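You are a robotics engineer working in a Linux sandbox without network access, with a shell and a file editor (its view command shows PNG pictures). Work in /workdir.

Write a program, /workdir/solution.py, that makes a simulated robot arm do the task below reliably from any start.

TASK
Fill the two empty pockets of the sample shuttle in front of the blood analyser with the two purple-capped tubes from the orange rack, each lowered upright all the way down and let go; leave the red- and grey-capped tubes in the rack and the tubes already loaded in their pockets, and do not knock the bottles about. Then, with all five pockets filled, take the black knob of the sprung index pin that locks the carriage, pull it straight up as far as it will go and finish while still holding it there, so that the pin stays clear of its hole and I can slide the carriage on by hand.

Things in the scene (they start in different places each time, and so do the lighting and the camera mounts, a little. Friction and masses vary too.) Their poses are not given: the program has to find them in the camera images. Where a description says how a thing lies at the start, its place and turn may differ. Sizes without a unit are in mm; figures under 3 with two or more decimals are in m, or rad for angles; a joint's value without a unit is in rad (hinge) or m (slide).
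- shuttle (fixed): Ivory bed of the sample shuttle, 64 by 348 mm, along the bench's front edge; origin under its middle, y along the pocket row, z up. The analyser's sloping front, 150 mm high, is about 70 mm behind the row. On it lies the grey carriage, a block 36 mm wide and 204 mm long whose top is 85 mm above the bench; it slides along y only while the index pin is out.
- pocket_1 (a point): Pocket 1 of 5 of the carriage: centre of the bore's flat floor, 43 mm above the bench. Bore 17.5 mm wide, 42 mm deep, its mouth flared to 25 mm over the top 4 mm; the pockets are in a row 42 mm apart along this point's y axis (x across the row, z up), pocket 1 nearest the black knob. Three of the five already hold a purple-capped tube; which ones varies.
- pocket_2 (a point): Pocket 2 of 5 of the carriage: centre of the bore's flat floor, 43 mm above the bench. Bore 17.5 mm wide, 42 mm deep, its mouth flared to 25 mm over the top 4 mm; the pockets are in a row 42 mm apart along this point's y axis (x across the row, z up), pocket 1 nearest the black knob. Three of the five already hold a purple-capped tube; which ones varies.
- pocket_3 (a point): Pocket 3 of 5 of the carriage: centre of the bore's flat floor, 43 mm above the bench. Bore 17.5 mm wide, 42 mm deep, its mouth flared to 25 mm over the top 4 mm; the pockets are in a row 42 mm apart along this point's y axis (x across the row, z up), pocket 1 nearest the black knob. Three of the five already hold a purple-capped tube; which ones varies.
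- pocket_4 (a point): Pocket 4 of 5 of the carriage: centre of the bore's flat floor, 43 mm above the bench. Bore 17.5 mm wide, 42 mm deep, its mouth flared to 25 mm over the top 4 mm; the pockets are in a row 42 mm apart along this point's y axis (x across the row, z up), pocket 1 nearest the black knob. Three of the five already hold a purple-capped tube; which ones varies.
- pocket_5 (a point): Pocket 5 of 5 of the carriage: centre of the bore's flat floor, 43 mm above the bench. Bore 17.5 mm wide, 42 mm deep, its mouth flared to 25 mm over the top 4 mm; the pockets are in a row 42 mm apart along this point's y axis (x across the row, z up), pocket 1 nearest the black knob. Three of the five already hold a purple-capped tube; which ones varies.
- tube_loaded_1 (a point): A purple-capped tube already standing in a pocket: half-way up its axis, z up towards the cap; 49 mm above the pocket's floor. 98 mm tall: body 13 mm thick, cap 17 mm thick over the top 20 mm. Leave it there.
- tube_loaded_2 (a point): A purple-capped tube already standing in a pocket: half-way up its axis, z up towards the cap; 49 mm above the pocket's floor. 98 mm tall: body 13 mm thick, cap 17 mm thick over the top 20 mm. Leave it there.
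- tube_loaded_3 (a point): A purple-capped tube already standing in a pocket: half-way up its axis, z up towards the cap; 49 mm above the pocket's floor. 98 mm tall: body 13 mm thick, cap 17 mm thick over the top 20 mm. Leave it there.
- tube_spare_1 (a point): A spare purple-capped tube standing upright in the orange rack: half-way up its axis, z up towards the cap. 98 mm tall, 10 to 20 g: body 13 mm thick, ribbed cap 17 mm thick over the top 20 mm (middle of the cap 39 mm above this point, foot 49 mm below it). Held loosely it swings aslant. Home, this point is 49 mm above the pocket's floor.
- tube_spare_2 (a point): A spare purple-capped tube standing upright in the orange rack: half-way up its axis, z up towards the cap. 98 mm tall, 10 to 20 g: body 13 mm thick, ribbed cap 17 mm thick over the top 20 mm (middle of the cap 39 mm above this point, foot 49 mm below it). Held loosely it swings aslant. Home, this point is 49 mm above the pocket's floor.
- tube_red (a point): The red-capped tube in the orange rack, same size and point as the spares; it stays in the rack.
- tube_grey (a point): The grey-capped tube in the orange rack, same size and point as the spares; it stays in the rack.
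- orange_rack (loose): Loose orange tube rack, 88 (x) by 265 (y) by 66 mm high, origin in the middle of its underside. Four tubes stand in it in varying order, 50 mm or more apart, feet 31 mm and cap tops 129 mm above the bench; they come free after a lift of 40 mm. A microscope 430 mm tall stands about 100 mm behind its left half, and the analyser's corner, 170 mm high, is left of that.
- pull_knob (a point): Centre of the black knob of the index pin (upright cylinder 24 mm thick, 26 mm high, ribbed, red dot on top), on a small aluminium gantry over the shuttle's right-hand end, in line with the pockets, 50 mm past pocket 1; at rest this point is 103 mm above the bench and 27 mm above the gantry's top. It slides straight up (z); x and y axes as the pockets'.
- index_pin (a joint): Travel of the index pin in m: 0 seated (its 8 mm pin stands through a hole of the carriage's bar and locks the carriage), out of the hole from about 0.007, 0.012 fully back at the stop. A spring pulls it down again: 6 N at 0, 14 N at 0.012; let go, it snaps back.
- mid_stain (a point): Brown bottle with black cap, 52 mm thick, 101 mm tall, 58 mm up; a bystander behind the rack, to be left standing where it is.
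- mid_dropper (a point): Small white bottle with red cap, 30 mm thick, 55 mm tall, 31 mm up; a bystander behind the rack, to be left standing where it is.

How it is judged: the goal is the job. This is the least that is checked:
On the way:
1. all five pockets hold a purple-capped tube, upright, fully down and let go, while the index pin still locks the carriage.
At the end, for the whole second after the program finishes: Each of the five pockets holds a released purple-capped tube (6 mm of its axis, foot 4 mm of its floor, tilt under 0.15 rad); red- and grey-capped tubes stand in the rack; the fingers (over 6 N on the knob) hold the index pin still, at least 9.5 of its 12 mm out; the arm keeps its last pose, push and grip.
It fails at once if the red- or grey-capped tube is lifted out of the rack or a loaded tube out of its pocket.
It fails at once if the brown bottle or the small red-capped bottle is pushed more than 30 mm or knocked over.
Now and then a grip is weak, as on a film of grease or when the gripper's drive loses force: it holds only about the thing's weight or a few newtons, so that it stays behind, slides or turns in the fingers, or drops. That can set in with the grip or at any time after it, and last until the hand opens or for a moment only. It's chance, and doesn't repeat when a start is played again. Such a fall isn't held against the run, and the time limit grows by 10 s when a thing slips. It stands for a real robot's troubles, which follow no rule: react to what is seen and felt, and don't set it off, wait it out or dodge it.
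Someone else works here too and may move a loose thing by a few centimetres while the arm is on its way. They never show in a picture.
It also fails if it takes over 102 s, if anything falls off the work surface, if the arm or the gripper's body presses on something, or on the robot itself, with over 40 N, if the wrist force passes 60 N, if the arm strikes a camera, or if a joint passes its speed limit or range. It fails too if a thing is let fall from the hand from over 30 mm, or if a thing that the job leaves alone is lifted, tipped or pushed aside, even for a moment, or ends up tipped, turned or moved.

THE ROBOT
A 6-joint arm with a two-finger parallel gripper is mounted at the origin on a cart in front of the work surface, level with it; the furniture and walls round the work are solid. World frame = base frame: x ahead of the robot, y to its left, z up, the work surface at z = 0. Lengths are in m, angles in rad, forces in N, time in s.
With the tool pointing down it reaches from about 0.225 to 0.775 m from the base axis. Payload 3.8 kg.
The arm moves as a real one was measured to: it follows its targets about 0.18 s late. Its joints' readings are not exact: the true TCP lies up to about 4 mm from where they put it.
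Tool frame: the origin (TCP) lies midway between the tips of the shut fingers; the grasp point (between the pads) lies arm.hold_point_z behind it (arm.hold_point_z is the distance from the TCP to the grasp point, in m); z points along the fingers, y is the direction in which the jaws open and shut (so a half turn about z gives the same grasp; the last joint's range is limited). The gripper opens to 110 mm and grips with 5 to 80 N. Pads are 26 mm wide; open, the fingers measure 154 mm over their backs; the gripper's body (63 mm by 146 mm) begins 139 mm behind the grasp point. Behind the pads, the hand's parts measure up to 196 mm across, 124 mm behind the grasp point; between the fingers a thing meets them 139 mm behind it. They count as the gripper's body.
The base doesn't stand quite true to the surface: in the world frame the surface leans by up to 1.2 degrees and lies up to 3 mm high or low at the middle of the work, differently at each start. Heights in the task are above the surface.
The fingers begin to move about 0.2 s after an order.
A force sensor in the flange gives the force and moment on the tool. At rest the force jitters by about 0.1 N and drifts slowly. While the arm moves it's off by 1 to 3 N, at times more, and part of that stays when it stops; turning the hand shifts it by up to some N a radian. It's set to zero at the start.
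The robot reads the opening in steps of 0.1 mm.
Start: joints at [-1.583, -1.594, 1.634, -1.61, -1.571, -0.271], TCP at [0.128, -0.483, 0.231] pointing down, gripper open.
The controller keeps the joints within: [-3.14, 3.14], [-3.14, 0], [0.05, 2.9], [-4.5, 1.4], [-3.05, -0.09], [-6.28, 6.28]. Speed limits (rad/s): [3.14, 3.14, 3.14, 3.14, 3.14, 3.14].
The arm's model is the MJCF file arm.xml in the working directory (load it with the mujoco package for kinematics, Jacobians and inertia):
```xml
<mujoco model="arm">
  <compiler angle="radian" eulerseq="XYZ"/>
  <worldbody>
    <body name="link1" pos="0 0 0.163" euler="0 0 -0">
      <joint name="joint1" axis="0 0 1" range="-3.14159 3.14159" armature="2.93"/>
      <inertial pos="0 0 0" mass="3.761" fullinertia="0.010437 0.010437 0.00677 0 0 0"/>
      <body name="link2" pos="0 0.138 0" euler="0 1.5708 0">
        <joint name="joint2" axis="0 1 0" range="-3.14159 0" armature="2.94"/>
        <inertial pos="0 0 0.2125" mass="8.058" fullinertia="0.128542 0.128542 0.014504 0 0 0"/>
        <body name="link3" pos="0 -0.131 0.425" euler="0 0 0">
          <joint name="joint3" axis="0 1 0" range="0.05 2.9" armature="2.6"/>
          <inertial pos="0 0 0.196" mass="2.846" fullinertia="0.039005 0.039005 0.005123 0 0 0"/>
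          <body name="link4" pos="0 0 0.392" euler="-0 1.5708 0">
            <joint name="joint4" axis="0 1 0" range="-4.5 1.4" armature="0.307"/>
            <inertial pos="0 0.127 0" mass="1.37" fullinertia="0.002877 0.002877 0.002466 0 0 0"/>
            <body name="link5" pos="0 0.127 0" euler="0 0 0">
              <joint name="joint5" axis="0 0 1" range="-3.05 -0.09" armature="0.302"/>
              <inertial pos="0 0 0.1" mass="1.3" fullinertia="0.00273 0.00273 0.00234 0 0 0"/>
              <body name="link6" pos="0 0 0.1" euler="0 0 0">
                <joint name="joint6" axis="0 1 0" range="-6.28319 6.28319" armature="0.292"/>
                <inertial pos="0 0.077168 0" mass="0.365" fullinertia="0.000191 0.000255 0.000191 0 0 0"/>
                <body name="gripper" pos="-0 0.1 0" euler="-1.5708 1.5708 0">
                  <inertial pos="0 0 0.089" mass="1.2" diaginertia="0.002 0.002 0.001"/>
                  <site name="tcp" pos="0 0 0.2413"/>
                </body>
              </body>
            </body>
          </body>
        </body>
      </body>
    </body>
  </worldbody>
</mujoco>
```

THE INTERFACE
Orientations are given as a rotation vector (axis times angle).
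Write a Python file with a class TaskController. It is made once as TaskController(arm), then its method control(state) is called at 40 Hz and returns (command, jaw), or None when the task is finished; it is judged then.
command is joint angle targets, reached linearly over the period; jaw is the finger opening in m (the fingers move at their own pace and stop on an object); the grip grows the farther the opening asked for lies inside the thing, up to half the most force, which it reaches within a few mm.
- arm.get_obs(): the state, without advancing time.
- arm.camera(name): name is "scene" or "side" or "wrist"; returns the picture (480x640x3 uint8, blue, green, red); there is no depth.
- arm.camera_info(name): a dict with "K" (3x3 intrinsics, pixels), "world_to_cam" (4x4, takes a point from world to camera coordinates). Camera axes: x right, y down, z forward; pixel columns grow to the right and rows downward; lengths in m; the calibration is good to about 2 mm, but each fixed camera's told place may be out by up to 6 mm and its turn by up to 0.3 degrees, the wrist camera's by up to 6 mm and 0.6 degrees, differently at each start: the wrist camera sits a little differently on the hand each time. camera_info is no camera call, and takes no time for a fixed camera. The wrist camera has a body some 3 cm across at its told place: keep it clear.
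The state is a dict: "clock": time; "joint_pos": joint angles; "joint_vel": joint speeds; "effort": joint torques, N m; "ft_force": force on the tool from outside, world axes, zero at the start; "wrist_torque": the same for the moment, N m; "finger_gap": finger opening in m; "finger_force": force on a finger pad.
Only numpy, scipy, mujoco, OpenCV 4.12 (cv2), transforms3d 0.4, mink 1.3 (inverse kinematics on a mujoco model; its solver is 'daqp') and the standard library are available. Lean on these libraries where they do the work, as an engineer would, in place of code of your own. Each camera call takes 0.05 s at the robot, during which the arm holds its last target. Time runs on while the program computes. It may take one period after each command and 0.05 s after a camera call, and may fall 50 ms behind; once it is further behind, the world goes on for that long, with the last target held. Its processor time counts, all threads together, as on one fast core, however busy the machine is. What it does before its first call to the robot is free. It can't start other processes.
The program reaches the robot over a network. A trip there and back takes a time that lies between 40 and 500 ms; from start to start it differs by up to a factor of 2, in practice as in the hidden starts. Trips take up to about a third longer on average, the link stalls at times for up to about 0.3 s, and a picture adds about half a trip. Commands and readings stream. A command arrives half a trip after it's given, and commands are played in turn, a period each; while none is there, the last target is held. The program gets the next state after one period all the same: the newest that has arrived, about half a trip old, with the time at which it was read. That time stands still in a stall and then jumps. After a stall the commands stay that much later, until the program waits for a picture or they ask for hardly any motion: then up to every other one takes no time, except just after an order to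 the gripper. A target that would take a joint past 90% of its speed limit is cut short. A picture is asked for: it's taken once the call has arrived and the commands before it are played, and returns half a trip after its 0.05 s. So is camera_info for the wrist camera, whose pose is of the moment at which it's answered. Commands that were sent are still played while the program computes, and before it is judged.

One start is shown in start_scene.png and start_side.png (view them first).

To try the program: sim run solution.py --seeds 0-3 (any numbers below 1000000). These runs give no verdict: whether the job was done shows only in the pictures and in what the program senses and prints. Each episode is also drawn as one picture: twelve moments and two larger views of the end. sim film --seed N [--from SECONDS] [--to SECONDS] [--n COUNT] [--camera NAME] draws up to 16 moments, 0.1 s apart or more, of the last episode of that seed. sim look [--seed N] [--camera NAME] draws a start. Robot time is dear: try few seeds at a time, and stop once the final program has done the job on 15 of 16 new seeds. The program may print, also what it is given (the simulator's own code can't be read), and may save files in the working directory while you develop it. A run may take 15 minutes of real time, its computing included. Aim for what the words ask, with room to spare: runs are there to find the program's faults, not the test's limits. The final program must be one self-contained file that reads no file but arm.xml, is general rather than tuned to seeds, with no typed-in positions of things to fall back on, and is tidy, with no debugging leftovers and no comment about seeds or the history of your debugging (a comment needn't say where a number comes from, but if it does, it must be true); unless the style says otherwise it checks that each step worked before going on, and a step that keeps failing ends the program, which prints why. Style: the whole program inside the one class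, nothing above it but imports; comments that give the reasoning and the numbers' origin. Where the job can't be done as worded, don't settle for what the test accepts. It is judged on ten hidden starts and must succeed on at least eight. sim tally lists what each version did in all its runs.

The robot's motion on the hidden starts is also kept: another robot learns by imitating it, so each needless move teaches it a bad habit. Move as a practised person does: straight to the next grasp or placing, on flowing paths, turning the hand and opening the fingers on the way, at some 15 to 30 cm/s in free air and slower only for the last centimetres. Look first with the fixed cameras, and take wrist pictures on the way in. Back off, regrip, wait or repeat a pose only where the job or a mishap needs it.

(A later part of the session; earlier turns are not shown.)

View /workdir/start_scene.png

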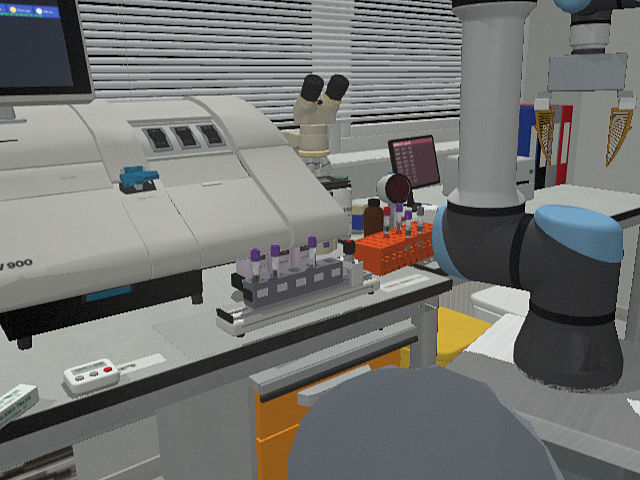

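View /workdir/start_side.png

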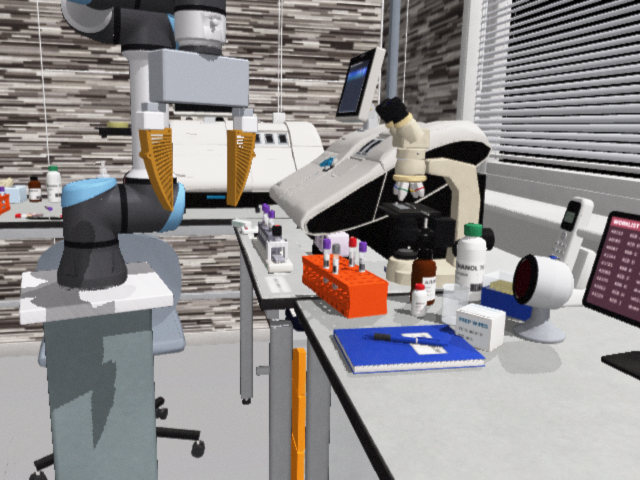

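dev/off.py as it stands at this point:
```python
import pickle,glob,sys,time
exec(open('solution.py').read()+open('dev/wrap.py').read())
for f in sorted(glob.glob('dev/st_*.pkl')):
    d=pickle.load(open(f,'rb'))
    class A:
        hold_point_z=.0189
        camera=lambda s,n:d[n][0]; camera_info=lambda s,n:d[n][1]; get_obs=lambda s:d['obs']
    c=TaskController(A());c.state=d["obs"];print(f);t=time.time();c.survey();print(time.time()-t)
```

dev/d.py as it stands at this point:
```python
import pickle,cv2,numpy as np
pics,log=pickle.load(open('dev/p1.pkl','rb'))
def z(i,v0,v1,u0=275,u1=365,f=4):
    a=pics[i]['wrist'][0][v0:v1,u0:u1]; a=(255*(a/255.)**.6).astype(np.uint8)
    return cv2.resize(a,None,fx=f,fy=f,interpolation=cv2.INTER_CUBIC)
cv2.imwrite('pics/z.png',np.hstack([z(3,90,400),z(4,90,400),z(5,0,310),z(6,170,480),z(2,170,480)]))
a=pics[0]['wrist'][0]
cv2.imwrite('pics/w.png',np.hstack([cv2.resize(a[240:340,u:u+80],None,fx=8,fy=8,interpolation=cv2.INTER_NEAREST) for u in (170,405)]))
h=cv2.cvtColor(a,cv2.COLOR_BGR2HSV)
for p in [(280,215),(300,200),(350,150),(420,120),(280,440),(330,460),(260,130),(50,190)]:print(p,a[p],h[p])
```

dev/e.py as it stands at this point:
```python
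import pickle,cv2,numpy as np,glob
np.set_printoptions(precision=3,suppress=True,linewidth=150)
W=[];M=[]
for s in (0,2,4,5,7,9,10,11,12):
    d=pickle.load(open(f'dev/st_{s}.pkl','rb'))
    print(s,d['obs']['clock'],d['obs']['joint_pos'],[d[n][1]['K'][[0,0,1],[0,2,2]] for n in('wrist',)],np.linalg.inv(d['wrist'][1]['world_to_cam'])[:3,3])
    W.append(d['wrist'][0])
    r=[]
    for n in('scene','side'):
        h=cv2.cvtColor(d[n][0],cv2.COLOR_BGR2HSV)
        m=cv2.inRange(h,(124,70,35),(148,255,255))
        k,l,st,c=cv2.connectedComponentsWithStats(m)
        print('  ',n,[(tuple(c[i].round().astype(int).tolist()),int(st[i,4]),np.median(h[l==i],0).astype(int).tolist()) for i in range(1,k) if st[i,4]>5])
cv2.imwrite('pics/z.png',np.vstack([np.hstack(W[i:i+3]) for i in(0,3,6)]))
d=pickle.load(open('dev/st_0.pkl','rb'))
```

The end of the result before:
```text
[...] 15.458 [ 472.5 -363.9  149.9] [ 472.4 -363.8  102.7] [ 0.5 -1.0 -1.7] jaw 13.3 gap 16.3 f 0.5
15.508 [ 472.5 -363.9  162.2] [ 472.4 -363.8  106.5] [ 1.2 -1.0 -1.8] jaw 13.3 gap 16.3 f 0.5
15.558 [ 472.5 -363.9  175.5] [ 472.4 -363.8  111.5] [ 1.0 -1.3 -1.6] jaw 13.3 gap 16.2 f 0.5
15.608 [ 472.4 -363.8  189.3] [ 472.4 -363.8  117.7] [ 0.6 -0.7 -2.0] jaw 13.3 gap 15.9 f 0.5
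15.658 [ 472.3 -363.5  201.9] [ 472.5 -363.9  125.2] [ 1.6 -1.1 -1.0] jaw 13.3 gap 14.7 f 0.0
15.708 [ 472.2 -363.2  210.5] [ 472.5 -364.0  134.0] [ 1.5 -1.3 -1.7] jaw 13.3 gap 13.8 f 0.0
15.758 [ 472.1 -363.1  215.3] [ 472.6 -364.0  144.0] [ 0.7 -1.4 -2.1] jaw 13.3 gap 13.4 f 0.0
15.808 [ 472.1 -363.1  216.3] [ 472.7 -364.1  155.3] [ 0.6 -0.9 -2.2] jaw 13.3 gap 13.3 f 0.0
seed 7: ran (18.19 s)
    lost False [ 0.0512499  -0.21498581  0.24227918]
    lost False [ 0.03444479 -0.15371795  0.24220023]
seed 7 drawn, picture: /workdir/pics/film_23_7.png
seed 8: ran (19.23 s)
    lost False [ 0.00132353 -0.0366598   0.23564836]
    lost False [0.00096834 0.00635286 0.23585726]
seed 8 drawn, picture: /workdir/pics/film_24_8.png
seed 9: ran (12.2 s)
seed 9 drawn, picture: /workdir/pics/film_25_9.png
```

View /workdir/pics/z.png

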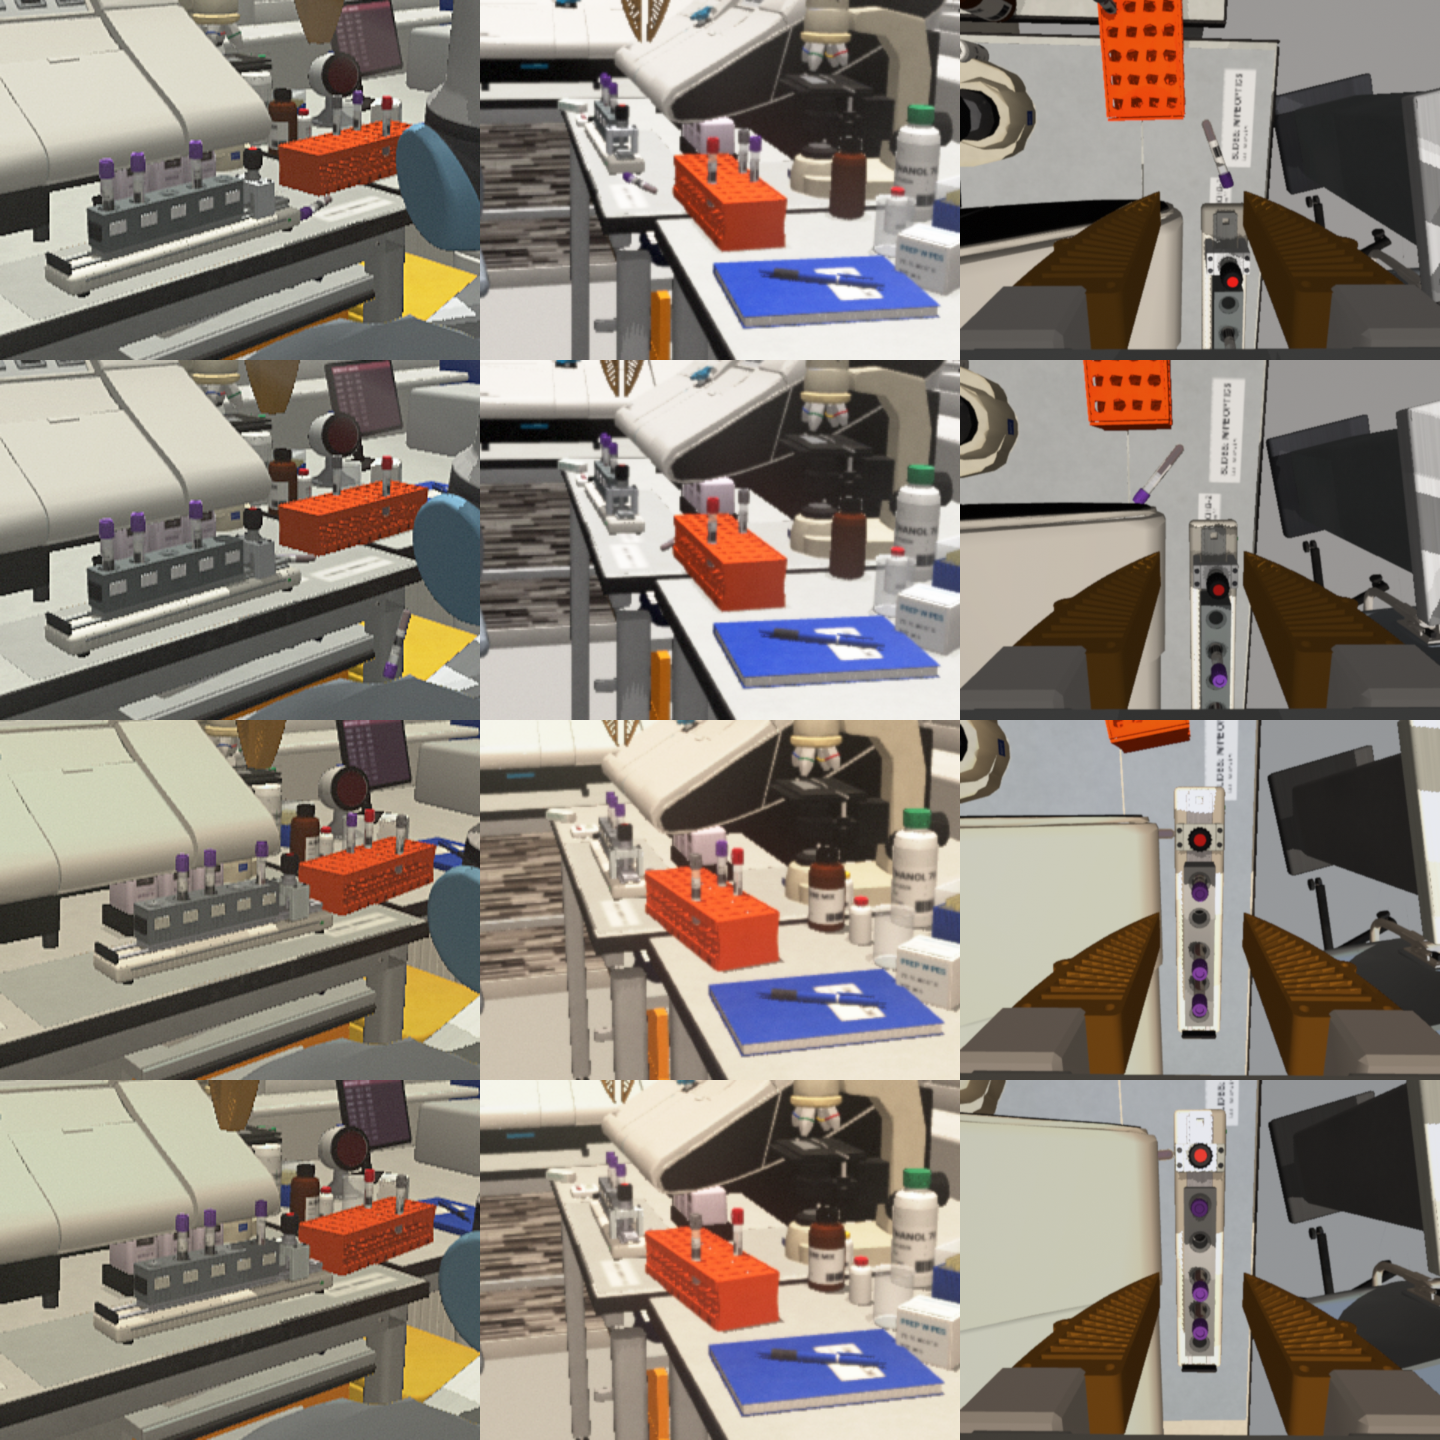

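```bash
cd /workdir; cp dev/d_9.pkl dev/r_9.pkl; python - <<'E'
import pickle,cv2,numpy as np
pics,log=pickle.load(open(f'dev/d_9.pkl','rb'))
print(len(pics),[(p[0],p[2]['clock']) for p in pics],log[-1][0]['clock'])
E
cat dev/p3.py | grep -c . ; sim tally | tail -20
```

View /workdir/pics/film_25_9.png

```text
11 [('scene', 0.0), ('side', 0.0), ('wrist', 0.5833), ('wrist', 2.6167), ('wrist', 3.825), ('wrist', 4.9583), ('wrist', 6.1667), ('wrist', 7.3), ('wrist', 8.5083), ('wrist', 9.6417), ('wrist', 10.8583)] 10.6417
634
version 1, dev/p0.py: 1 runs, on seeds 0; peak wrist force 0 N, highest fall 0 mm, largest shift of a thing to be left alone 0 mm
version 2, dev/p1.py: 1 runs, on seeds 0; peak wrist force 1 N, highest fall 0 mm, largest shift of a thing to be left alone 0 mm
version 3, dev/p0.py: 8 runs, on seeds 2,4-5,7,9-12; peak wrist force 0 N, highest fall 0 mm, largest shift of a thing to be left alone 0 mm
version 4, dev/w.py: 1 runs, on seeds 0; peak wrist force 1 N, highest fall 0 mm, largest shift of a thing to be left alone 0 mm
version 5, dev/w.py: 1 runs, on seeds 0; peak wrist force 2 N, highest fall 0 mm, largest shift of a thing to be left alone 0 mm
version 6, dev/w.py: 1 runs, on seeds 0; peak wrist force 43 N, highest fall 0 mm, largest shift of a thing to be left alone 0 mm
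version 7, dev/w.py: 6 runs, on seeds 1-6; peak wrist force 62 N, highest fall 0 mm, largest shift of a thing to be left alone 0 mm
version 8, dev/p2.py: 1 runs, on seeds 3; peak wrist force 16 N, highest fall 0 mm, largest shift of a thing to be left alone 0 mm
version 9, dev/w.py: 2 runs, on seeds 3,10; peak wrist force 22 N, highest fall 0 mm, largest shift of a thing to be left alone 0 mm
version 10, dev/p3.py: 3 runs, on seeds 7-9; peak wrist force 3 N, highest fall 876 mm, largest shift of a thing to be left alone 0 mm
The program as it stands hasn't run.
```

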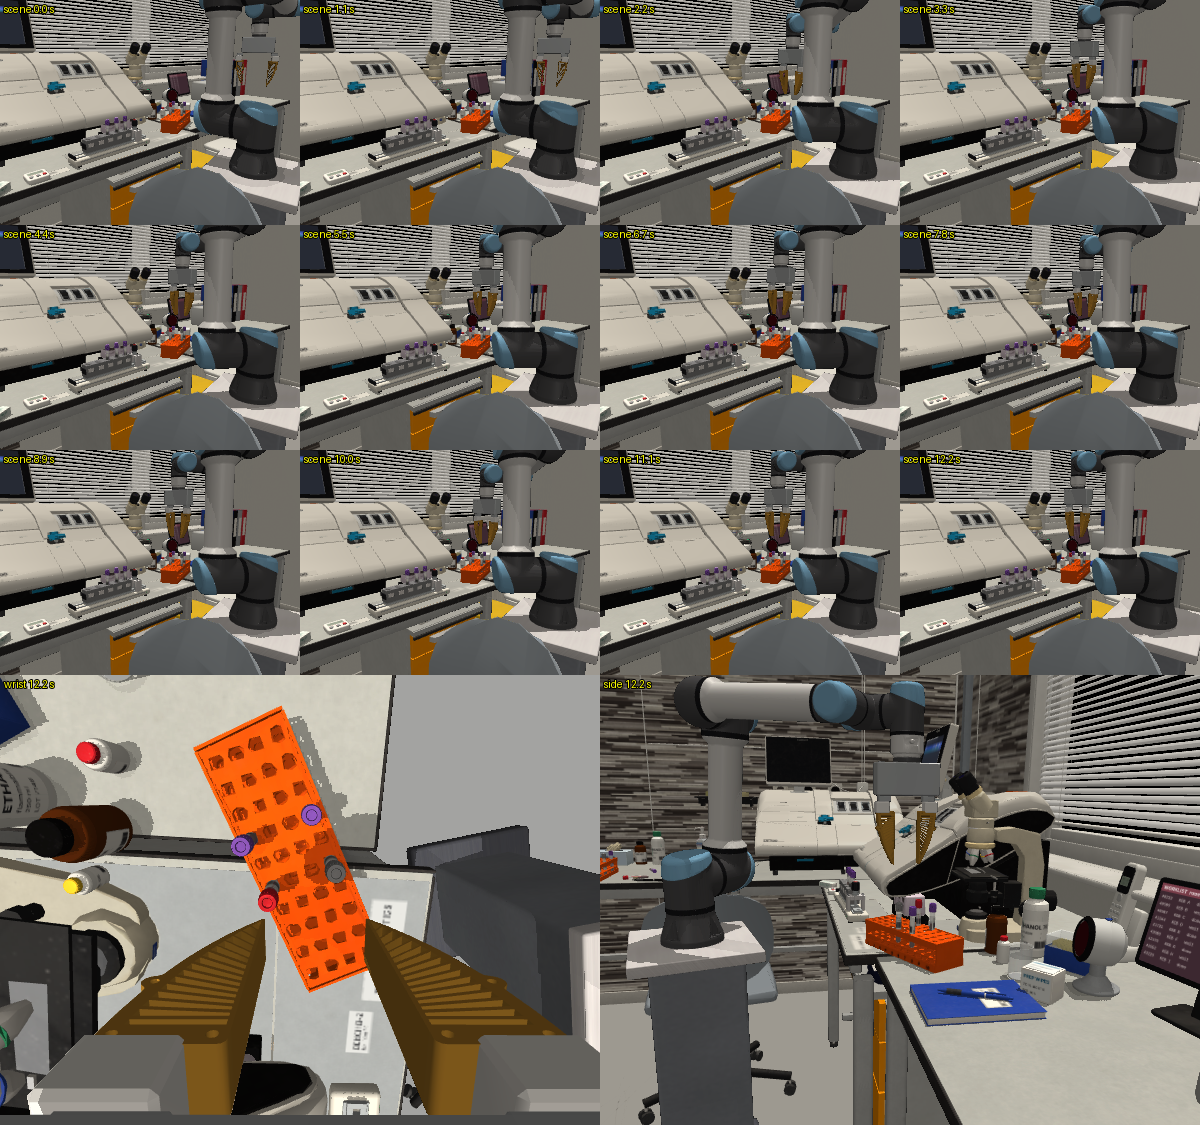

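```bash
cd /workdir; cat > dev/k.py <<'E'
exec(open('solution.py').read()+open('dev/wrap.py').read())
import pickle,sys
pics,log=pickle.load(open(f'dev/r_9.pkl','rb'))
c=TaskController(None);c.state=pics[2][2];o=[]
for p in pics[3:6]:
    im,cam=p[1]
    big=cv2.resize(im[100:330,220:420],None,fx=3,fy=3,interpolation=cv2.INTER_CUBIC)
    for r in c.cap_rims(im):
        print(len(r),c.fit_cap(cam,r,.118,True))
        for q in r:cv2.circle(big,tuple(((q-[220,100]+.5)*3-.5).round().astype(int)),1,(0,255,0),-1)
    o.append(big);print()
im=pics[3][1][0];m=c.colour(im,c.PURPLE);k,l,st,cc=cv2.connectedComponentsWithStats(m);print(st)
cv2.imwrite('pics/z.png',np.hstack(o))
x,y=cc[1+np.argmax(st[1:,4])].astype(int);np.set_printoptions(linewidth=250);print(cv2.cvtColor(im,cv2.COLOR_BGR2HSV)[y-20:y+20,x].T);print(im[y-20:y+20,x].T)
E
python dev/k.py
```

View /workdir/pics/z.png

```text

48 (array([ 0.44374305, -0.36426698,  0.11776766]), np.float64(0.11472072822341062))
48 (array([ 0.5059268, -0.351493 ,  0.1108116]), np.float64(1.0218805027666207))


[[     0      0    640    480 307005]
 [   309    247      1      1      1]
 [   308    246     17     21    190]
 [   306    251      1      1      1]
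 [   305    257      1      1      1]
 [   305    260      1      2      2]]
[[168 165 164 163 163 161 160 159 158 153 150 149 150 151 151 151 150 150 150 149 150 149 150 149 146 145 145 142 141 142 150 169   3   7   7   7   7   8   7   8]
 [141 143 139 145 139 141 140 138 142 137 132 134 135 135 134 135 131 131 135 133 137 133 135 138 142 146 145 147 149 147 141 162 195 233 234 234 235 236 234 235]
 [ 67  66  64  65  66  67  69  70  72  78  83  84  83  81  80  83  84  84  83  86  84  86  85  89  99 103 109 134 149 151 141 184 222 229 229 230 229 229 229 229]]
[[ 45  48  48  49  50  53  56  58  62  74  83  84  83  79  78  81  84  84  83  86  84  86  85  89  99 103 109 134 149 151 141 108  52  20  19  19  18  17  19  18]
 [ 30  29  29  28  30  30  31  32  32  36  40  40  39  38  38  39  41  41  39  41  39  41  40  41  44  44  47  57  62  64  63  67  70  71  71  71  70  70  71  71]
 [ 67  66  64  65  66  67  69  70  72  78  83  83  83  81  80  83  84  84  83  85  84  85  85  87  91  93  98 114 124 127 140 184 222 229 229 230 229 229 229 229]]
```

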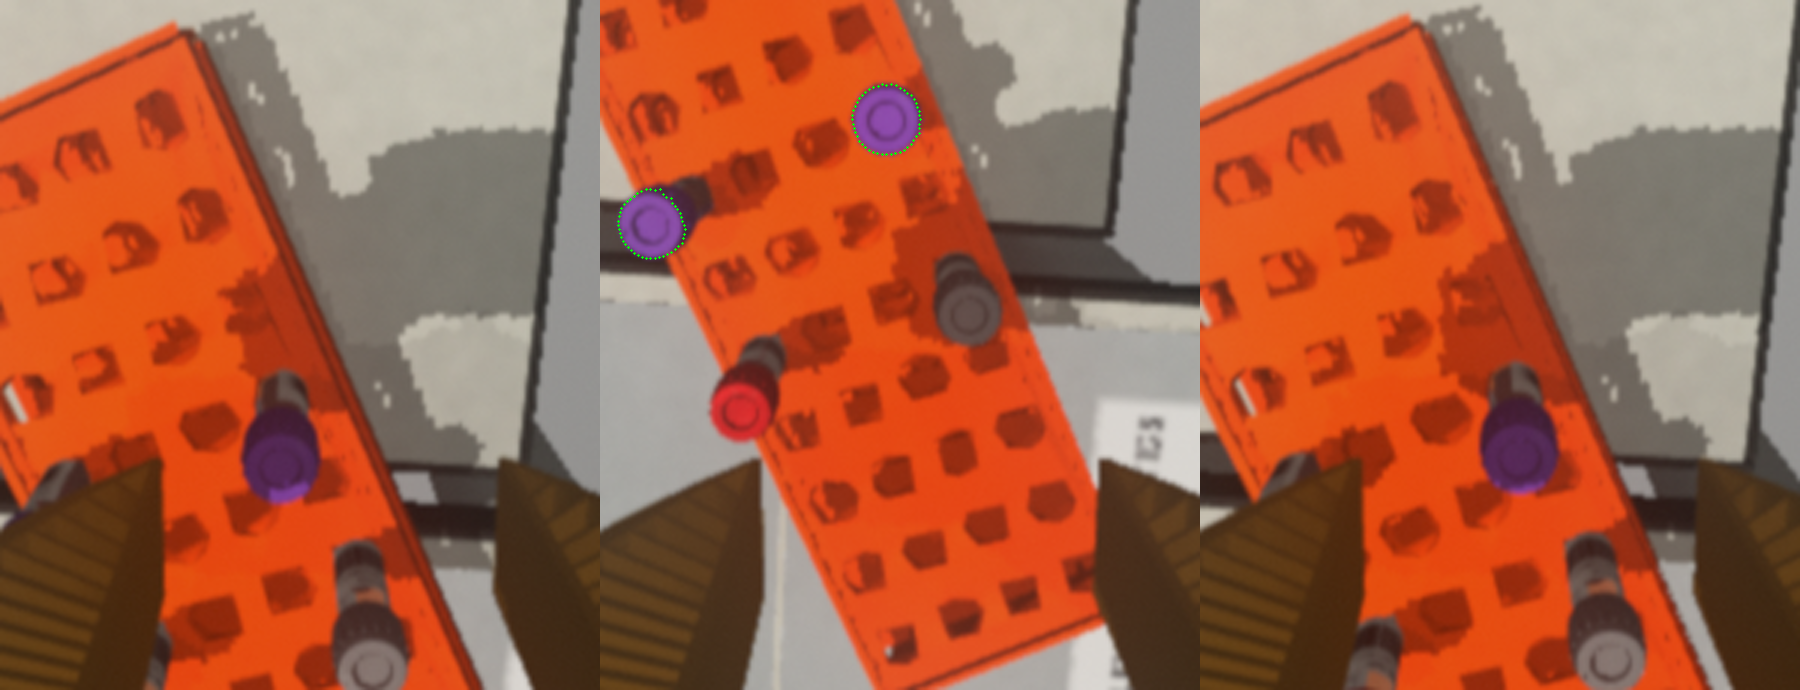

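```bash
cd /workdir; time (for s in $(seq 100 159); do for c in scene side wrist; do f=$(sim look --seed $s --camera $c | awk '{print $2}'); mv $f dev/look/${c}_$s.png; done; done)
cat > dev/m.py <<'E'
exec(open('solution.py').read())
c=TaskController(None)
d=__import__('pickle').load(open('dev/st_0.pkl','rb'))
for s in range(100,160):
    sc,sd,w=[cv2.imread(f'dev/look/{n}_{s}.png') for n in('scene','side','wrist')]
    o=f'{s} '
    for im in(sc,sd):
        h=cv2.cvtColor(im,cv2.COLOR_BGR2HSV);k,l,st,cc=cv2.connectedComponentsWithStats(c.colour(im,c.PURPLE))
        ids=sorted([i for i in range(1,k) if st[i,4]>=19],key=lambda i:cc[i,0]);m=np.array([np.median(h[l==i],0) for i in ids])
        o+=f"{st[ids,4].tolist()} H{m[:,0].min():.0f}-{m[:,0].max():.0f} S{m[:,1].min():.0f} V{m[:,2].min():.0f} | "
        e=[p.round().astype(int).tolist() for p in c.blobs(cv2.morphologyEx(np.uint8(im.max(axis=2)<75),cv2.MORPH_OPEN,np.ones((9,9))),150) if 50<p[1]<125 and 260<p[0]<420]
        o+=f"eye{len(e)} V{[int(im[p[1],p[0]].max()) for p in e]} "
    h=cv2.cvtColor(w,cv2.COLOR_BGR2HSV)
    o+=f"fin {h[310:320,195:205].reshape(-1,3).min(0)} {h[310:320,450:460].reshape(-1,3).min(0)} floor {h[200:230,300:400].reshape(-1,3).max(0)[1:]} {w[215,350,0]}"
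    print(o)
E
python dev/m.py
```

```text
100 [117, 94, 94, 60, 67] H137-137 S137 V72 | eye2 V[17, 6] [98, 52, 64] H138-139 S142 V89 | eye2 V[66, 15] fin [ 15 152  55] [ 15 149  58] floor [ 26 157] 141
101 [131, 121, 113, 120] H135-135 S140 V77 | eye2 V[11, 3] [19, 97, 69, 64] H136-137 S119 V100 | eye2 V[65, 13] fin [ 17 199  54] [ 16 195  52] floor [ 17 162] 151
102 [98, 92, 83, 106] H135-135 S141 V92 | eye2 V[22, 6] [21, 85, 55, 61] H135-140 S101 V117 | eye1 V[44] fin [ 16 198  71] [ 16 196  70] floor [ 23 154] 140
103 [105, 92, 95, 49] H134-135 S148 V80 | eye2 V[11, 21] [87, 101, 77] H135-140 S115 V101 | eye2 V[60, 19] fin [ 15 168  54] [ 16 134  60] floor [  7 173] 167
104 [122, 103, 100, 58, 63] H135-135 S141 V89 | eye2 V[20, 22] [106, 61, 80] H135-136 S145 V128 | eye1 V[20] fin [ 16 159  76] [ 16 154  77] floor [ 22 152] 139
105 [118, 101, 90, 56, 66] H135-135 S94 V87 | eye2 V[30, 26] [104, 65, 61] H136-136 S144 V93 | eye3 V[16, 61, 18] fin [ 16 195  53] [14  5 55] floor [  8 168] 164
106 [112, 99, 85, 50, 34] H135-136 S139 V76 | eye2 V[14, 16] [54, 25, 82, 97] H136-139 S81 V114 | eye2 V[66, 16] fin [ 15 153  69] [ 14 129  71] floor [ 23 158] 145
107 [110, 103, 98, 64, 61] H136-136 S142 V96 | eye2 V[11, 19] [94, 90, 59] H136-137 S150 V121 | eye2 V[61, 18] fin [ 16 202  51] [ 17 201  45] floor [  6 137] 135
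108 [104, 99, 85, 57, 52] H135-136 S145 V88 | eye2 V[17, 20] [131, 149] H136-136 S143 V128 | eye1 V[23] fin [ 15 152  65] [ 16 142  67] floor [ 26 168] 152
109 [107, 95, 94, 57, 50] H135-136 S138 V76 | eye2 V[17, 7] [106, 72, 71] H136-136 S148 V110 | eye2 V[69, 19] fin [ 16 201  64] [15 22 59] floor [ 23 165] 150
110 [114, 106, 83, 122] H137-137 S140 V130 | eye2 V[20, 25] [58, 42, 83, 83] H137-138 S136 V140 | eye1 V[25] fin [ 16 198  61] [ 16 205 107] floor [ 33 161] 139
111 [98, 99, 81, 70] H139-139 S138 V62 | eye2 V[9, 14] [109, 75, 90] H140-141 S141 V105 | eye2 V[69, 16] fin [ 16 206 144] [ 15 167  80] floor [ 53 152] 121
112 [102, 101, 102, 110] H136-136 S119 V94 | eye2 V[13, 25] [73, 50, 70] H138-138 S145 V124 | eye1 V[13] fin [ 16 204  78] [ 16 202  71] floor [ 34 169] 147
113 [106, 105, 102, 56, 63] H134-135 S147 V80 | eye2 V[20, 0] [70, 79, 78] H135-135 S147 V107 | eye2 V[64, 9] fin [ 16 198  64] [ 16 167  62] floor [ 12 173] 165
114 [107, 102, 92, 62, 64] H136-136 S140 V102 | eye2 V[0, 18] [104, 69, 68] H137-137 S144 V124 | eye3 V[12, 58, 16] fin [ 17 199  57] [ 16 202  59] floor [  3 169] 167
115 [106, 95, 82, 56, 57] H135-137 S108 V97 | eye2 V[40, 42] [50, 41, 77, 67] H136-138 S111 V100 | eye2 V[55, 28] fin [ 16 194  52] [ 16 196  48] floor [  3 154] 152
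116 [122, 116, 100, 60, 52] H136-136 S141 V96 | eye2 V[17, 14] [20, 114, 85, 82] H136-137 S114 V128 | eye2 V[61, 20] fin [ 0  2 55] [ 16 198  60] floor [  5 162] 161
117 [108, 103, 96, 119] H135-137 S100 V100 | eye2 V[44, 42] [81, 61, 83] H137-138 S132 V154 | eye2 V[68, 50] fin [ 17 206 102] [ 17 203  57] floor [ 31 150] 133
118 [106, 109, 96, 107] H135-136 S109 V100 | eye2 V[33, 39] [113, 53, 86] H136-136 S148 V113 | eye2 V[62, 20] fin [ 16 198  60] [ 16 201  60] floor [  6 170] 167
119 [114, 99, 90, 114] H135-136 S145 V78 | eye2 V[20, 25] [115, 68, 78] H135-136 S146 V106 | eye2 V[69, 18] fin [ 17 199  66] [ 17 196  63] floor [ 17 170] 160
120 [101, 87, 94, 63, 42] H135-136 S147 V76 | eye2 V[28, 16] [94, 176] H136-136 S150 V112 | eye3 V[23, 61, 20] fin [16 88 50] [ 17 199  48] floor [  5 153] 149
121 [122, 109, 103, 109] H136-136 S144 V100 | eye2 V[9, 13] [96, 85, 86] H136-136 S143 V130 | eye1 V[32] fin [ 16 196  72] [13 11 72] floor [ 14 163] 153
122 [117, 108, 96, 124] H136-137 S139 V87 | eye2 V[2, 13] [102, 58, 57] H138-138 S145 V91 | eye2 V[64, 18] fin [ 17 201  60] [ 15 138  59] floor [ 34 153] 133
123 [108, 110, 97, 52, 52] H135-136 S141 V110 | eye2 V[25, 16] [21, 76, 84, 74] H135-136 S116 V109 | eye1 V[20] fin [ 17 201  60] [ 17 207 115] floor [ 29 141] 125
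124 [134, 114, 105, 54, 60] H137-137 S137 V96 | eye2 V[13, 29] [19, 93, 78, 91] H137-138 S114 V115 | eye1 V[36] fin [ 16 200  58] [ 16 200  58] floor [ 33 165] 145
125 [103, 93, 89, 52, 58] H139-140 S94 V76 | eye2 V[45, 49] [85, 20, 44] H138-141 S122 V87 | eye3 V[12, 57, 12] fin [ 16 197  50] [ 15 194  43] floor [ 15 157] 149
126 [87, 76, 51, 70, 57] H135-136 S116 V105 | eye2 V[47, 48] [139, 72, 75] H137-137 S144 V113 | eye2 V[63, 19] fin [ 16 201  60] [ 15 138  63] floor [ 21 164] 150
127 [104, 99, 90, 59, 62] H134-136 S104 V98 | eye2 V[51, 49] [98, 82, 71] H135-135 S151 V128 | eye2 V[66, 20] fin [ 17 196  75] [ 17 198  79] floor [ 14 163] 154
128 [116, 115, 104, 59, 55] H135-135 S141 V84 | eye2 V[12, 23] [22, 78, 97, 40] H134-136 S115 V103 | eye1 V[16] fin [ 17 194  53] [16 20 56] floor [ 18 146] 135
129 [119, 106, 87, 61, 56] H137-137 S140 V102 | eye2 V[15, 25] [108, 73, 28] H138-139 S112 V146 | eye1 V[44] fin [ 15 148  60] [ 16 160  76] floor [ 29 153] 135
130 [104, 99, 93, 57, 54] H134-136 S84 V83 | eye2 V[56, 51] [91, 64, 94] H134-134 S146 V129 | eye2 V[64, 14] fin [ 17 200  59] [ 16 198  48] floor [ 11 162] 155
131 [124, 118, 111, 115] H137-137 S140 V96 | eye2 V[22, 19] [99, 77, 66] H138-138 S143 V111 | eye1 V[20] fin [ 16 143  53] [ 15 164  50] floor [ 22 150] 136
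132 [115, 96, 85, 54, 55] H137-137 S141 V80 | eye2 V[8, 11] [118, 60, 68] H138-139 S126 V104 | eye2 V[55, 33] fin [ 17 201  56] [ 17 203  63] floor [ 25 156] 140
133 [111, 99, 93, 61, 59] H136-136 S142 V100 | eye2 V[13, 20] [106, 88, 72] H137-137 S147 V164 | eye2 V[59, 17] fin [ 16 210  72] [ 16 208  65] floor [  4 138] 136
134 [124, 118, 104, 62, 54] H137-138 S142 V77 | eye2 V[22, 16] [61, 38, 78, 77] H138-138 S142 V111 | eye3 V[19, 59, 16] fin [15 23 67] [ 15 169  66] floor [ 26 159] 142
135 [105, 98, 90, 57, 58] H140-141 S107 V114 | eye2 V[56, 54] [75, 55, 78] H140-141 S126 V110 | eye1 V[21] fin [ 15 201  74] [ 16 204  84] floor [ 48 176] 143
136 [106, 104, 94, 59, 62] H135-135 S148 V92 | eye2 V[24, 0] [97, 79, 62] H135-140 S113 V130 | eye3 V[16, 59, 18] fin [13  9 52] [ 16 172  50] floor [ 12 150] 143
137 [113, 106, 107, 59] H136-137 S142 V92 | eye2 V[12, 21] [71, 59, 79] H140-144 S93 V109 | eye2 V[66, 42] fin [ 16 202  51] [ 0  0 54] floor [  3 154] 151
138 [114, 98, 85, 54, 49] H135-136 S140 V94 | eye2 V[24, 12] [100, 83, 72] H136-136 S144 V107 | eye2 V[62, 16] fin [16 24 62] [ 16 199  62] floor [ 28 150] 133
139 [108, 101, 89, 109] H135-135 S145 V79 | eye2 V[22, 0] [49, 48, 84, 82] H137-137 S134 V96 | eye2 V[65, 16] fin [ 17 200  57] [ 17 198  56] floor [ 26 169] 152
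140 [115, 104, 101, 62, 62] H135-136 S118 V102 | eye2 V[36, 36] [76, 74, 67] H135-136 S132 V158 | eye1 V[21] fin [ 16 198  56] [ 16 202  58] floor [ 18 141] 130
141 [104, 98, 84, 58, 57] H138-139 S132 V106 | eye2 V[20, 20] [96, 30, 22] H140-148 S95 V122 | eye1 V[16] fin [ 16 203  68] [ 17 209 127] floor [ 45 154] 127
142 [114, 108, 102, 63, 64] H136-137 S139 V82 | eye2 V[29, 3] [62, 59, 63] H140-143 S103 V92 | eye2 V[65, 31] fin [ 15 153  48] [ 15 142  49] floor [ 15 151] 142
143 [124, 119, 107, 62, 55] H135-136 S141 V105 | eye2 V[20, 22] [94, 75, 68] H136-137 S147 V107 | eye2 V[71, 20] fin [ 16 198  70] [ 16 198  70] floor [ 25 166] 150
144 [109, 102, 93, 42, 56] H136-137 S145 V85 | eye2 V[3, 17] [105, 78, 100] H137-138 S147 V123 | eye2 V[64, 19] fin [ 15 169  65] [ 14 146  67] floor [  3 157] 156
145 [127, 115, 107, 67, 62] H136-137 S142 V73 | eye2 V[21, 18] [88, 70, 44] H140-144 S100 V112 | eye2 V[65, 30] fin [ 16 204  58] [ 16 202  56] floor [  7 151] 147
146 [113, 97, 90, 62, 58] H135-138 S89 V91 | eye2 V[62, 47] [121, 79, 81] H137-138 S144 V110 | eye1 V[17] fin [ 16 198  53] [ 17 205  95] floor [ 26 141] 127
147 [104, 97, 87, 59] H136-136 S141 V79 | eye2 V[19, 0] [101, 72, 86] H140-142 S106 V124 | eye2 V[34, 45] fin [ 16 200  54] [ 16 200  54] floor [ 29 158] 141
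148 [120, 105, 97, 119] H136-137 S115 V92 | eye2 V[31, 41] [85, 68, 68] H137-139 S119 V104 | eye2 V[68, 25] fin [ 16 178  65] [ 16 166  65] floor [ 27 155] 138
149 [105, 94, 93, 62, 62] H135-136 S146 V95 | eye2 V[20, 5] [110, 73, 82] H136-137 S127 V144 | eye1 V[41] fin [ 16 194  51] [ 16 197  51] floor [ 15 154] 145
150 [107, 106, 98, 57, 43] H134-136 S108 V104 | eye2 V[51, 50] [74, 146] H135-135 S148 V124 | eye2 V[58, 16] fin [ 15 157  50] [ 15 154  54] floor [ 12 153] 146
151 [107, 97, 92, 61, 60] H134-135 S119 V123 | eye2 V[51, 55] [99, 75, 74] H136-137 S121 V149 | eye2 V[69, 26] fin [ 17 193 139] [ 16 167  62] floor [ 18 140] 129
152 [122, 106, 99, 58, 61] H138-140 S95 V94 | eye2 V[48, 53] [98, 68, 67] H138-138 S143 V118 | eye2 V[59, 16] fin [ 16 200  54] [ 16 202  56] floor [  7 149] 146
153 [107, 105, 100, 68, 62] H136-136 S143 V88 | eye2 V[23, 8] [80, 128] H138-138 S146 V154 | eye2 V[72, 20] fin [ 16 169  57] [ 15 153  58] floor [ 31 148] 130
154 [102, 86, 77, 53, 47] H136-137 S86 V77 | eye2 V[50, 49] [121, 71, 69] H137-139 S119 V113 | eye2 V[69, 38] fin [ 17 206  84] [ 17 202  71] floor [ 24 147] 133
155 [110, 105, 88, 56, 48] H136-136 S143 V88 | eye2 V[2, 23] [20, 104, 149] H136-136 S114 V105 | eye2 V[54, 12] fin [ 16 202  41] [ 16 197  41] floor [  7 142] 138
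156 [117, 106, 97, 57, 62] H138-138 S139 V126 | eye2 V[22, 22] [111, 78, 79] H139-139 S141 V136 | eye1 V[21] fin [ 16 204  69] [ 16 204  69] floor [ 41 155] 130
157 [125, 108, 101, 60, 57] H132-133 S117 V118 | eye2 V[52, 47] [122, 84, 88] H132-133 S154 V132 | eye2 V[62, 14] fin [14 36 74] [ 17 195  53] floor [  5 164] 161
158 [100, 98, 86, 116] H136-136 S144 V100 | eye2 V[22, 10] [99, 79, 85] H136-136 S150 V138 | eye2 V[64, 18] fin [ 16 201  51] [ 16 197  50] floor [ 23 145] 132
159 [112, 97, 82, 51, 51] H140-140 S101 V82 | eye2 V[43, 42] [99, 64, 59] H143-145 S99 V126 | eye1 V[48] fin [15 25 52] [ 16 202  51] floor [ 28 164] 147

real	4m42.538s
user	0m5.288s
sys	0m1.625s
```

```bash
cd /workdir; cat > dev/m.py <<'E'
exec(open('solution.py').read())
c=TaskController(None);c.PURPLE=((126,62,30),(158,255,255));T=[]
for s in range(100,160):
    sc,sd,w=[cv2.imread(f'dev/look/{n}_{s}.png') for n in('scene','side','wrist')]
    o=f'{s} '
    for im in(sc,sd):
        k,l,st,cc=cv2.connectedComponentsWithStats(c.colour(im,c.PURPLE))
        ids=sorted([i for i in range(1,k) if st[i,4]>=25],key=lambda i:cc[i,0])
        o+=' '.join(f"{cc[i,0]:.0f},{cc[i,1]:.0f}:{st[i,4]}" for i in ids)+' | '
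        e=[p.round().astype(int).tolist() for p in c.blobs(cv2.morphologyEx(np.uint8(im.max(axis=2)<85),cv2.MORPH_OPEN,np.ones((9,9))),150) if 50<p[1]<125 and 260<p[0]<420]
        o+=f"e{len(e)} | "
    print(o)
    if s in(126,141,130,103,147,137):T.append(cv2.resize(np.hstack([sc[180:280,220:440],sd[180:280,240:420]]),None,fx=2.4,fy=2.4))
cv2.imwrite('pics/z.png',np.vstack(T))
E
python dev/m.py
```

View /workdir/pics/z.png

```text
100 259,238:117 294,230:94 311,226:98 384,203:60 404,208:68 | e2 | 270,205:101 303,235:53 331,233:70 | e2 | 
101 193,260:137 258,246:123 278,241:116 387,205:122 | e2 | 268,205:98 343,242:70 359,246:67 | e3 | 
102 306,235:99 323,231:94 339,227:83 392,204:108 | e2 | 274,218:94 340,245:55 358,249:65 | e1 | 
103 280,234:108 299,231:95 316,228:97 418,202:50 | e2 | 271,204:89 292,310:29 323,244:108 352,242:79 | e2 | 
104 208,266:123 270,253:105 288,249:104 356,219:60 375,222:71 | e2 | 263,197:111 325,229:66 352,227:81 | e2 | 
105 244,252:126 284,243:109 320,235:95 377,209:57 386,205:66 | e2 | 259,211:106 341,240:69 356,244:66 | e3 | 
106 264,245:114 284,240:101 336,228:87 370,200:50 394,201:36 | e2 | 261,201:55 267,210:30 350,242:84 369,237:97 | e2 | 
107 265,244:114 284,239:107 301,235:98 379,207:68 413,209:63 | e2 | 260,208:95 318,248:93 342,240:63 | e2 | 
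108 256,238:108 293,230:100 326,224:85 395,205:59 409,203:53 | e2 | 275,206:134 338,243:161 | e2 | 
109 282,250:110 335,239:95 351,235:98 391,216:58 398,212:51 | e2 | 274,210:112 351,240:74 367,246:73 | e2 | 
110 253,244:114 273,240:106 325,227:83 414,205:123 | e2 | 270,206:61 278,214:42 322,243:83 336,248:85 | e1 | 
111 276,249:100 294,245:101 326,237:87 396,210:73 | e2 | 274,217:111 359,254:78 381,257:93 | e2 | 
112 275,246:103 294,242:101 312,239:104 402,211:111 | e2 | 270,204:77 324,235:52 357,241:74 | e2 | 
113 250,252:107 270,248:107 289,245:102 396,207:60 411,214:64 | e2 | 268,210:74 336,250:86 374,250:82 | e3 | 
114 249,238:107 268,234:102 305,227:92 370,207:62 380,204:65 | e2 | 281,212:106 349,240:77 361,245:69 | e3 | 
115 264,248:106 284,244:100 337,234:86 395,209:57 412,216:57 | e2 | 264,202:53 271,211:42 324,238:81 362,238:68 | e3 | 
116 209,251:124 231,247:119 289,236:101 380,203:60 412,205:53 | e2 | 267,197:116 348,243:87 369,236:85 | e2 | 
117 263,258:111 283,254:104 302,250:97 412,220:121 | e2 | 261,208:81 307,242:62 342,246:84 | e2 | 
118 261,253:109 280,250:112 316,242:98 385,214:109 | e2 | 265,203:117 347,234:55 367,238:93 | e2 | 
119 260,255:118 300,247:103 336,241:93 410,217:115 | e2 | 273,205:120 321,239:74 354,245:82 | e2 | 
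120 302,244:102 320,241:89 336,238:99 400,220:64 431,218:45 | e2 | 274,216:94 324,249:180 | e3 | 
121 222,256:122 264,247:111 283,244:104 412,212:112 | e2 | 270,211:103 325,251:86 342,255:86 | e1 | 
122 218,261:118 260,253:108 298,245:96 372,219:129 | e2 | 266,200:106 329,229:61 357,229:60 | e2 | 
123 256,252:110 275,248:113 294,244:98 375,209:53 399,210:52 | e2 | 270,207:79 346,243:86 367,238:78 | e2 | 
124 196,250:135 240,242:114 260,238:105 342,201:56 361,205:60 | e2 | 268,195:97 354,227:80 380,225:97 | e2 | 
125 264,240:104 282,236:103 300,233:94 346,205:53 359,210:60 | e2 | 272,210:87 366,232:47 | e3 | 
126 298,240:88 331,233:76 357,212:52 360,227:77 389,212:57 | e2 | 273,212:146 346,238:73 369,232:79 | e2 | 
127 291,248:105 309,243:101 326,240:92 394,217:60 419,219:66 | e2 | 274,216:99 317,249:86 339,244:71 | e3 | 
128 224,254:117 245,249:117 265,245:108 393,208:61 425,211:56 | e2 | 268,205:80 327,253:97 355,246:42 | e2 | 
129 236,246:120 276,238:108 313,231:87 377,207:61 409,209:58 | e2 | 271,211:112 318,249:75 346,242:35 | e2 | 
130 270,257:111 289,253:108 325,246:95 391,215:58 398,211:54 | e2 | 264,204:97 353,238:71 369,242:98 | e2 | 
131 205,262:126 227,257:121 267,249:113 385,216:116 | e2 | 268,194:103 342,230:78 358,235:72 | e2 | 
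132 243,251:117 280,243:97 315,236:85 379,211:55 397,216:57 | e2 | 265,203:123 322,237:61 351,235:68 | e2 | 
133 254,247:111 291,239:100 308,235:94 392,206:61 414,210:60 | e2 | 269,201:107 320,239:90 347,237:76 | e2 | 
134 229,255:127 250,250:120 306,237:106 399,207:63 407,203:55 | e2 | 256,205:63 264,214:40 336,246:82 350,251:80 | e3 | 
135 262,251:110 281,246:103 300,242:93 381,205:57 398,209:59 | e2 | 268,212:77 343,245:60 372,243:81 | e2 | 
136 259,238:106 279,235:104 316,227:94 395,200:59 405,206:62 | e2 | 279,206:101 327,240:83 364,244:67 | e3 | 
137 233,251:116 254,246:107 274,242:109 421,212:59 | e2 | 271,201:72 307,241:60 322,246:86 | e2 | 
138 249,253:114 308,244:98 326,241:85 401,217:54 421,222:52 | e2 | 267,214:104 329,253:85 357,251:78 | e3 | 
139 271,252:110 291,248:102 345,236:93 418,214:109 | e2 | 269,218:102 316,250:85 334,254:86 | e4 | 
140 241,253:115 262,249:112 281,245:102 352,218:64 379,219:62 | e2 | 256,207:79 313,237:74 327,231:70 | e2 | 
141 260,240:105 279,236:100 314,228:85 381,205:59 391,201:61 | e2 | 266,207:100 335,238:66 347,243:61 | e2 | 
142 233,238:117 253,235:109 273,232:104 370,209:63 391,213:66 | e2 | 270,202:65 311,237:61 337,235:68 | e2 | 
143 224,251:126 245,246:120 286,237:107 381,202:63 393,198:56 | e2 | 261,202:95 341,238:76 352,243:69 | e2 | 
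144 276,253:110 294,249:104 327,242:95 379,208:44 399,215:58 | e2 | 270,207:113 355,244:84 394,242:104 | e2 | 
145 231,252:130 273,243:119 291,239:113 379,208:68 406,210:64 | e2 | 268,204:95 324,240:76 344,235:54 | e3 | 
146 234,244:119 274,236:99 309,229:92 395,209:64 406,206:60 | e2 | 258,202:123 308,233:82 318,238:87 | e2 | 
147 296,234:107 313,230:99 346,223:91 427,207:60 | e2 | 264,216:108 303,251:75 314,257:95 | e3 | 
148 235,243:123 276,236:106 295,232:97 379,205:124 | e2 | 265,200:94 335,231:69 350,236:70 | e2 | 
149 269,252:108 304,242:94 321,238:94 407,208:62 419,215:63 | e2 | 268,214:112 304,250:82 341,254:85 | e2 | 
150 240,256:111 260,252:107 280,248:99 369,217:59 399,214:44 | e2 | 260,203:77 338,240:153 | e2 | 
151 292,249:109 310,244:98 327,240:94 398,212:62 419,216:60 | e2 | 268,207:102 330,242:82 358,240:80 | e2 | 
152 211,267:127 255,258:111 276,254:105 383,219:59 394,216:63 | e2 | 259,198:100 343,235:69 354,240:68 | e2 | 
153 258,259:109 277,254:107 296,249:101 401,226:68 415,222:62 | e2 | 265,209:82 299,243:130 | e2 | 
154 258,253:106 295,245:93 329,239:81 344,219:55 358,216:48 | e2 | 273,208:126 369,230:162 | e2 | 
155 272,246:114 291,242:107 325,235:90 401,209:57 415,206:50 | e2 | 277,204:106 360,243:153 | e2 | 
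156 231,255:118 271,246:108 289,242:97 373,210:58 390,217:63 | e2 | 275,207:115 327,242:79 365,242:81 | e2 | 
157 216,250:127 258,241:110 296,232:103 394,207:61 403,203:58 | e2 | 262,209:127 322,243:84 335,248:89 | e2 | 
158 294,247:102 311,243:99 328,238:88 408,215:117 | e2 | 273,214:101 320,243:82 335,247:89 | e2 | 
159 240,250:112 279,240:99 314,231:83 387,200:54 411,203:56 | e2 | 276,213:104 341,254:80 365,250:68 | e3 |
```

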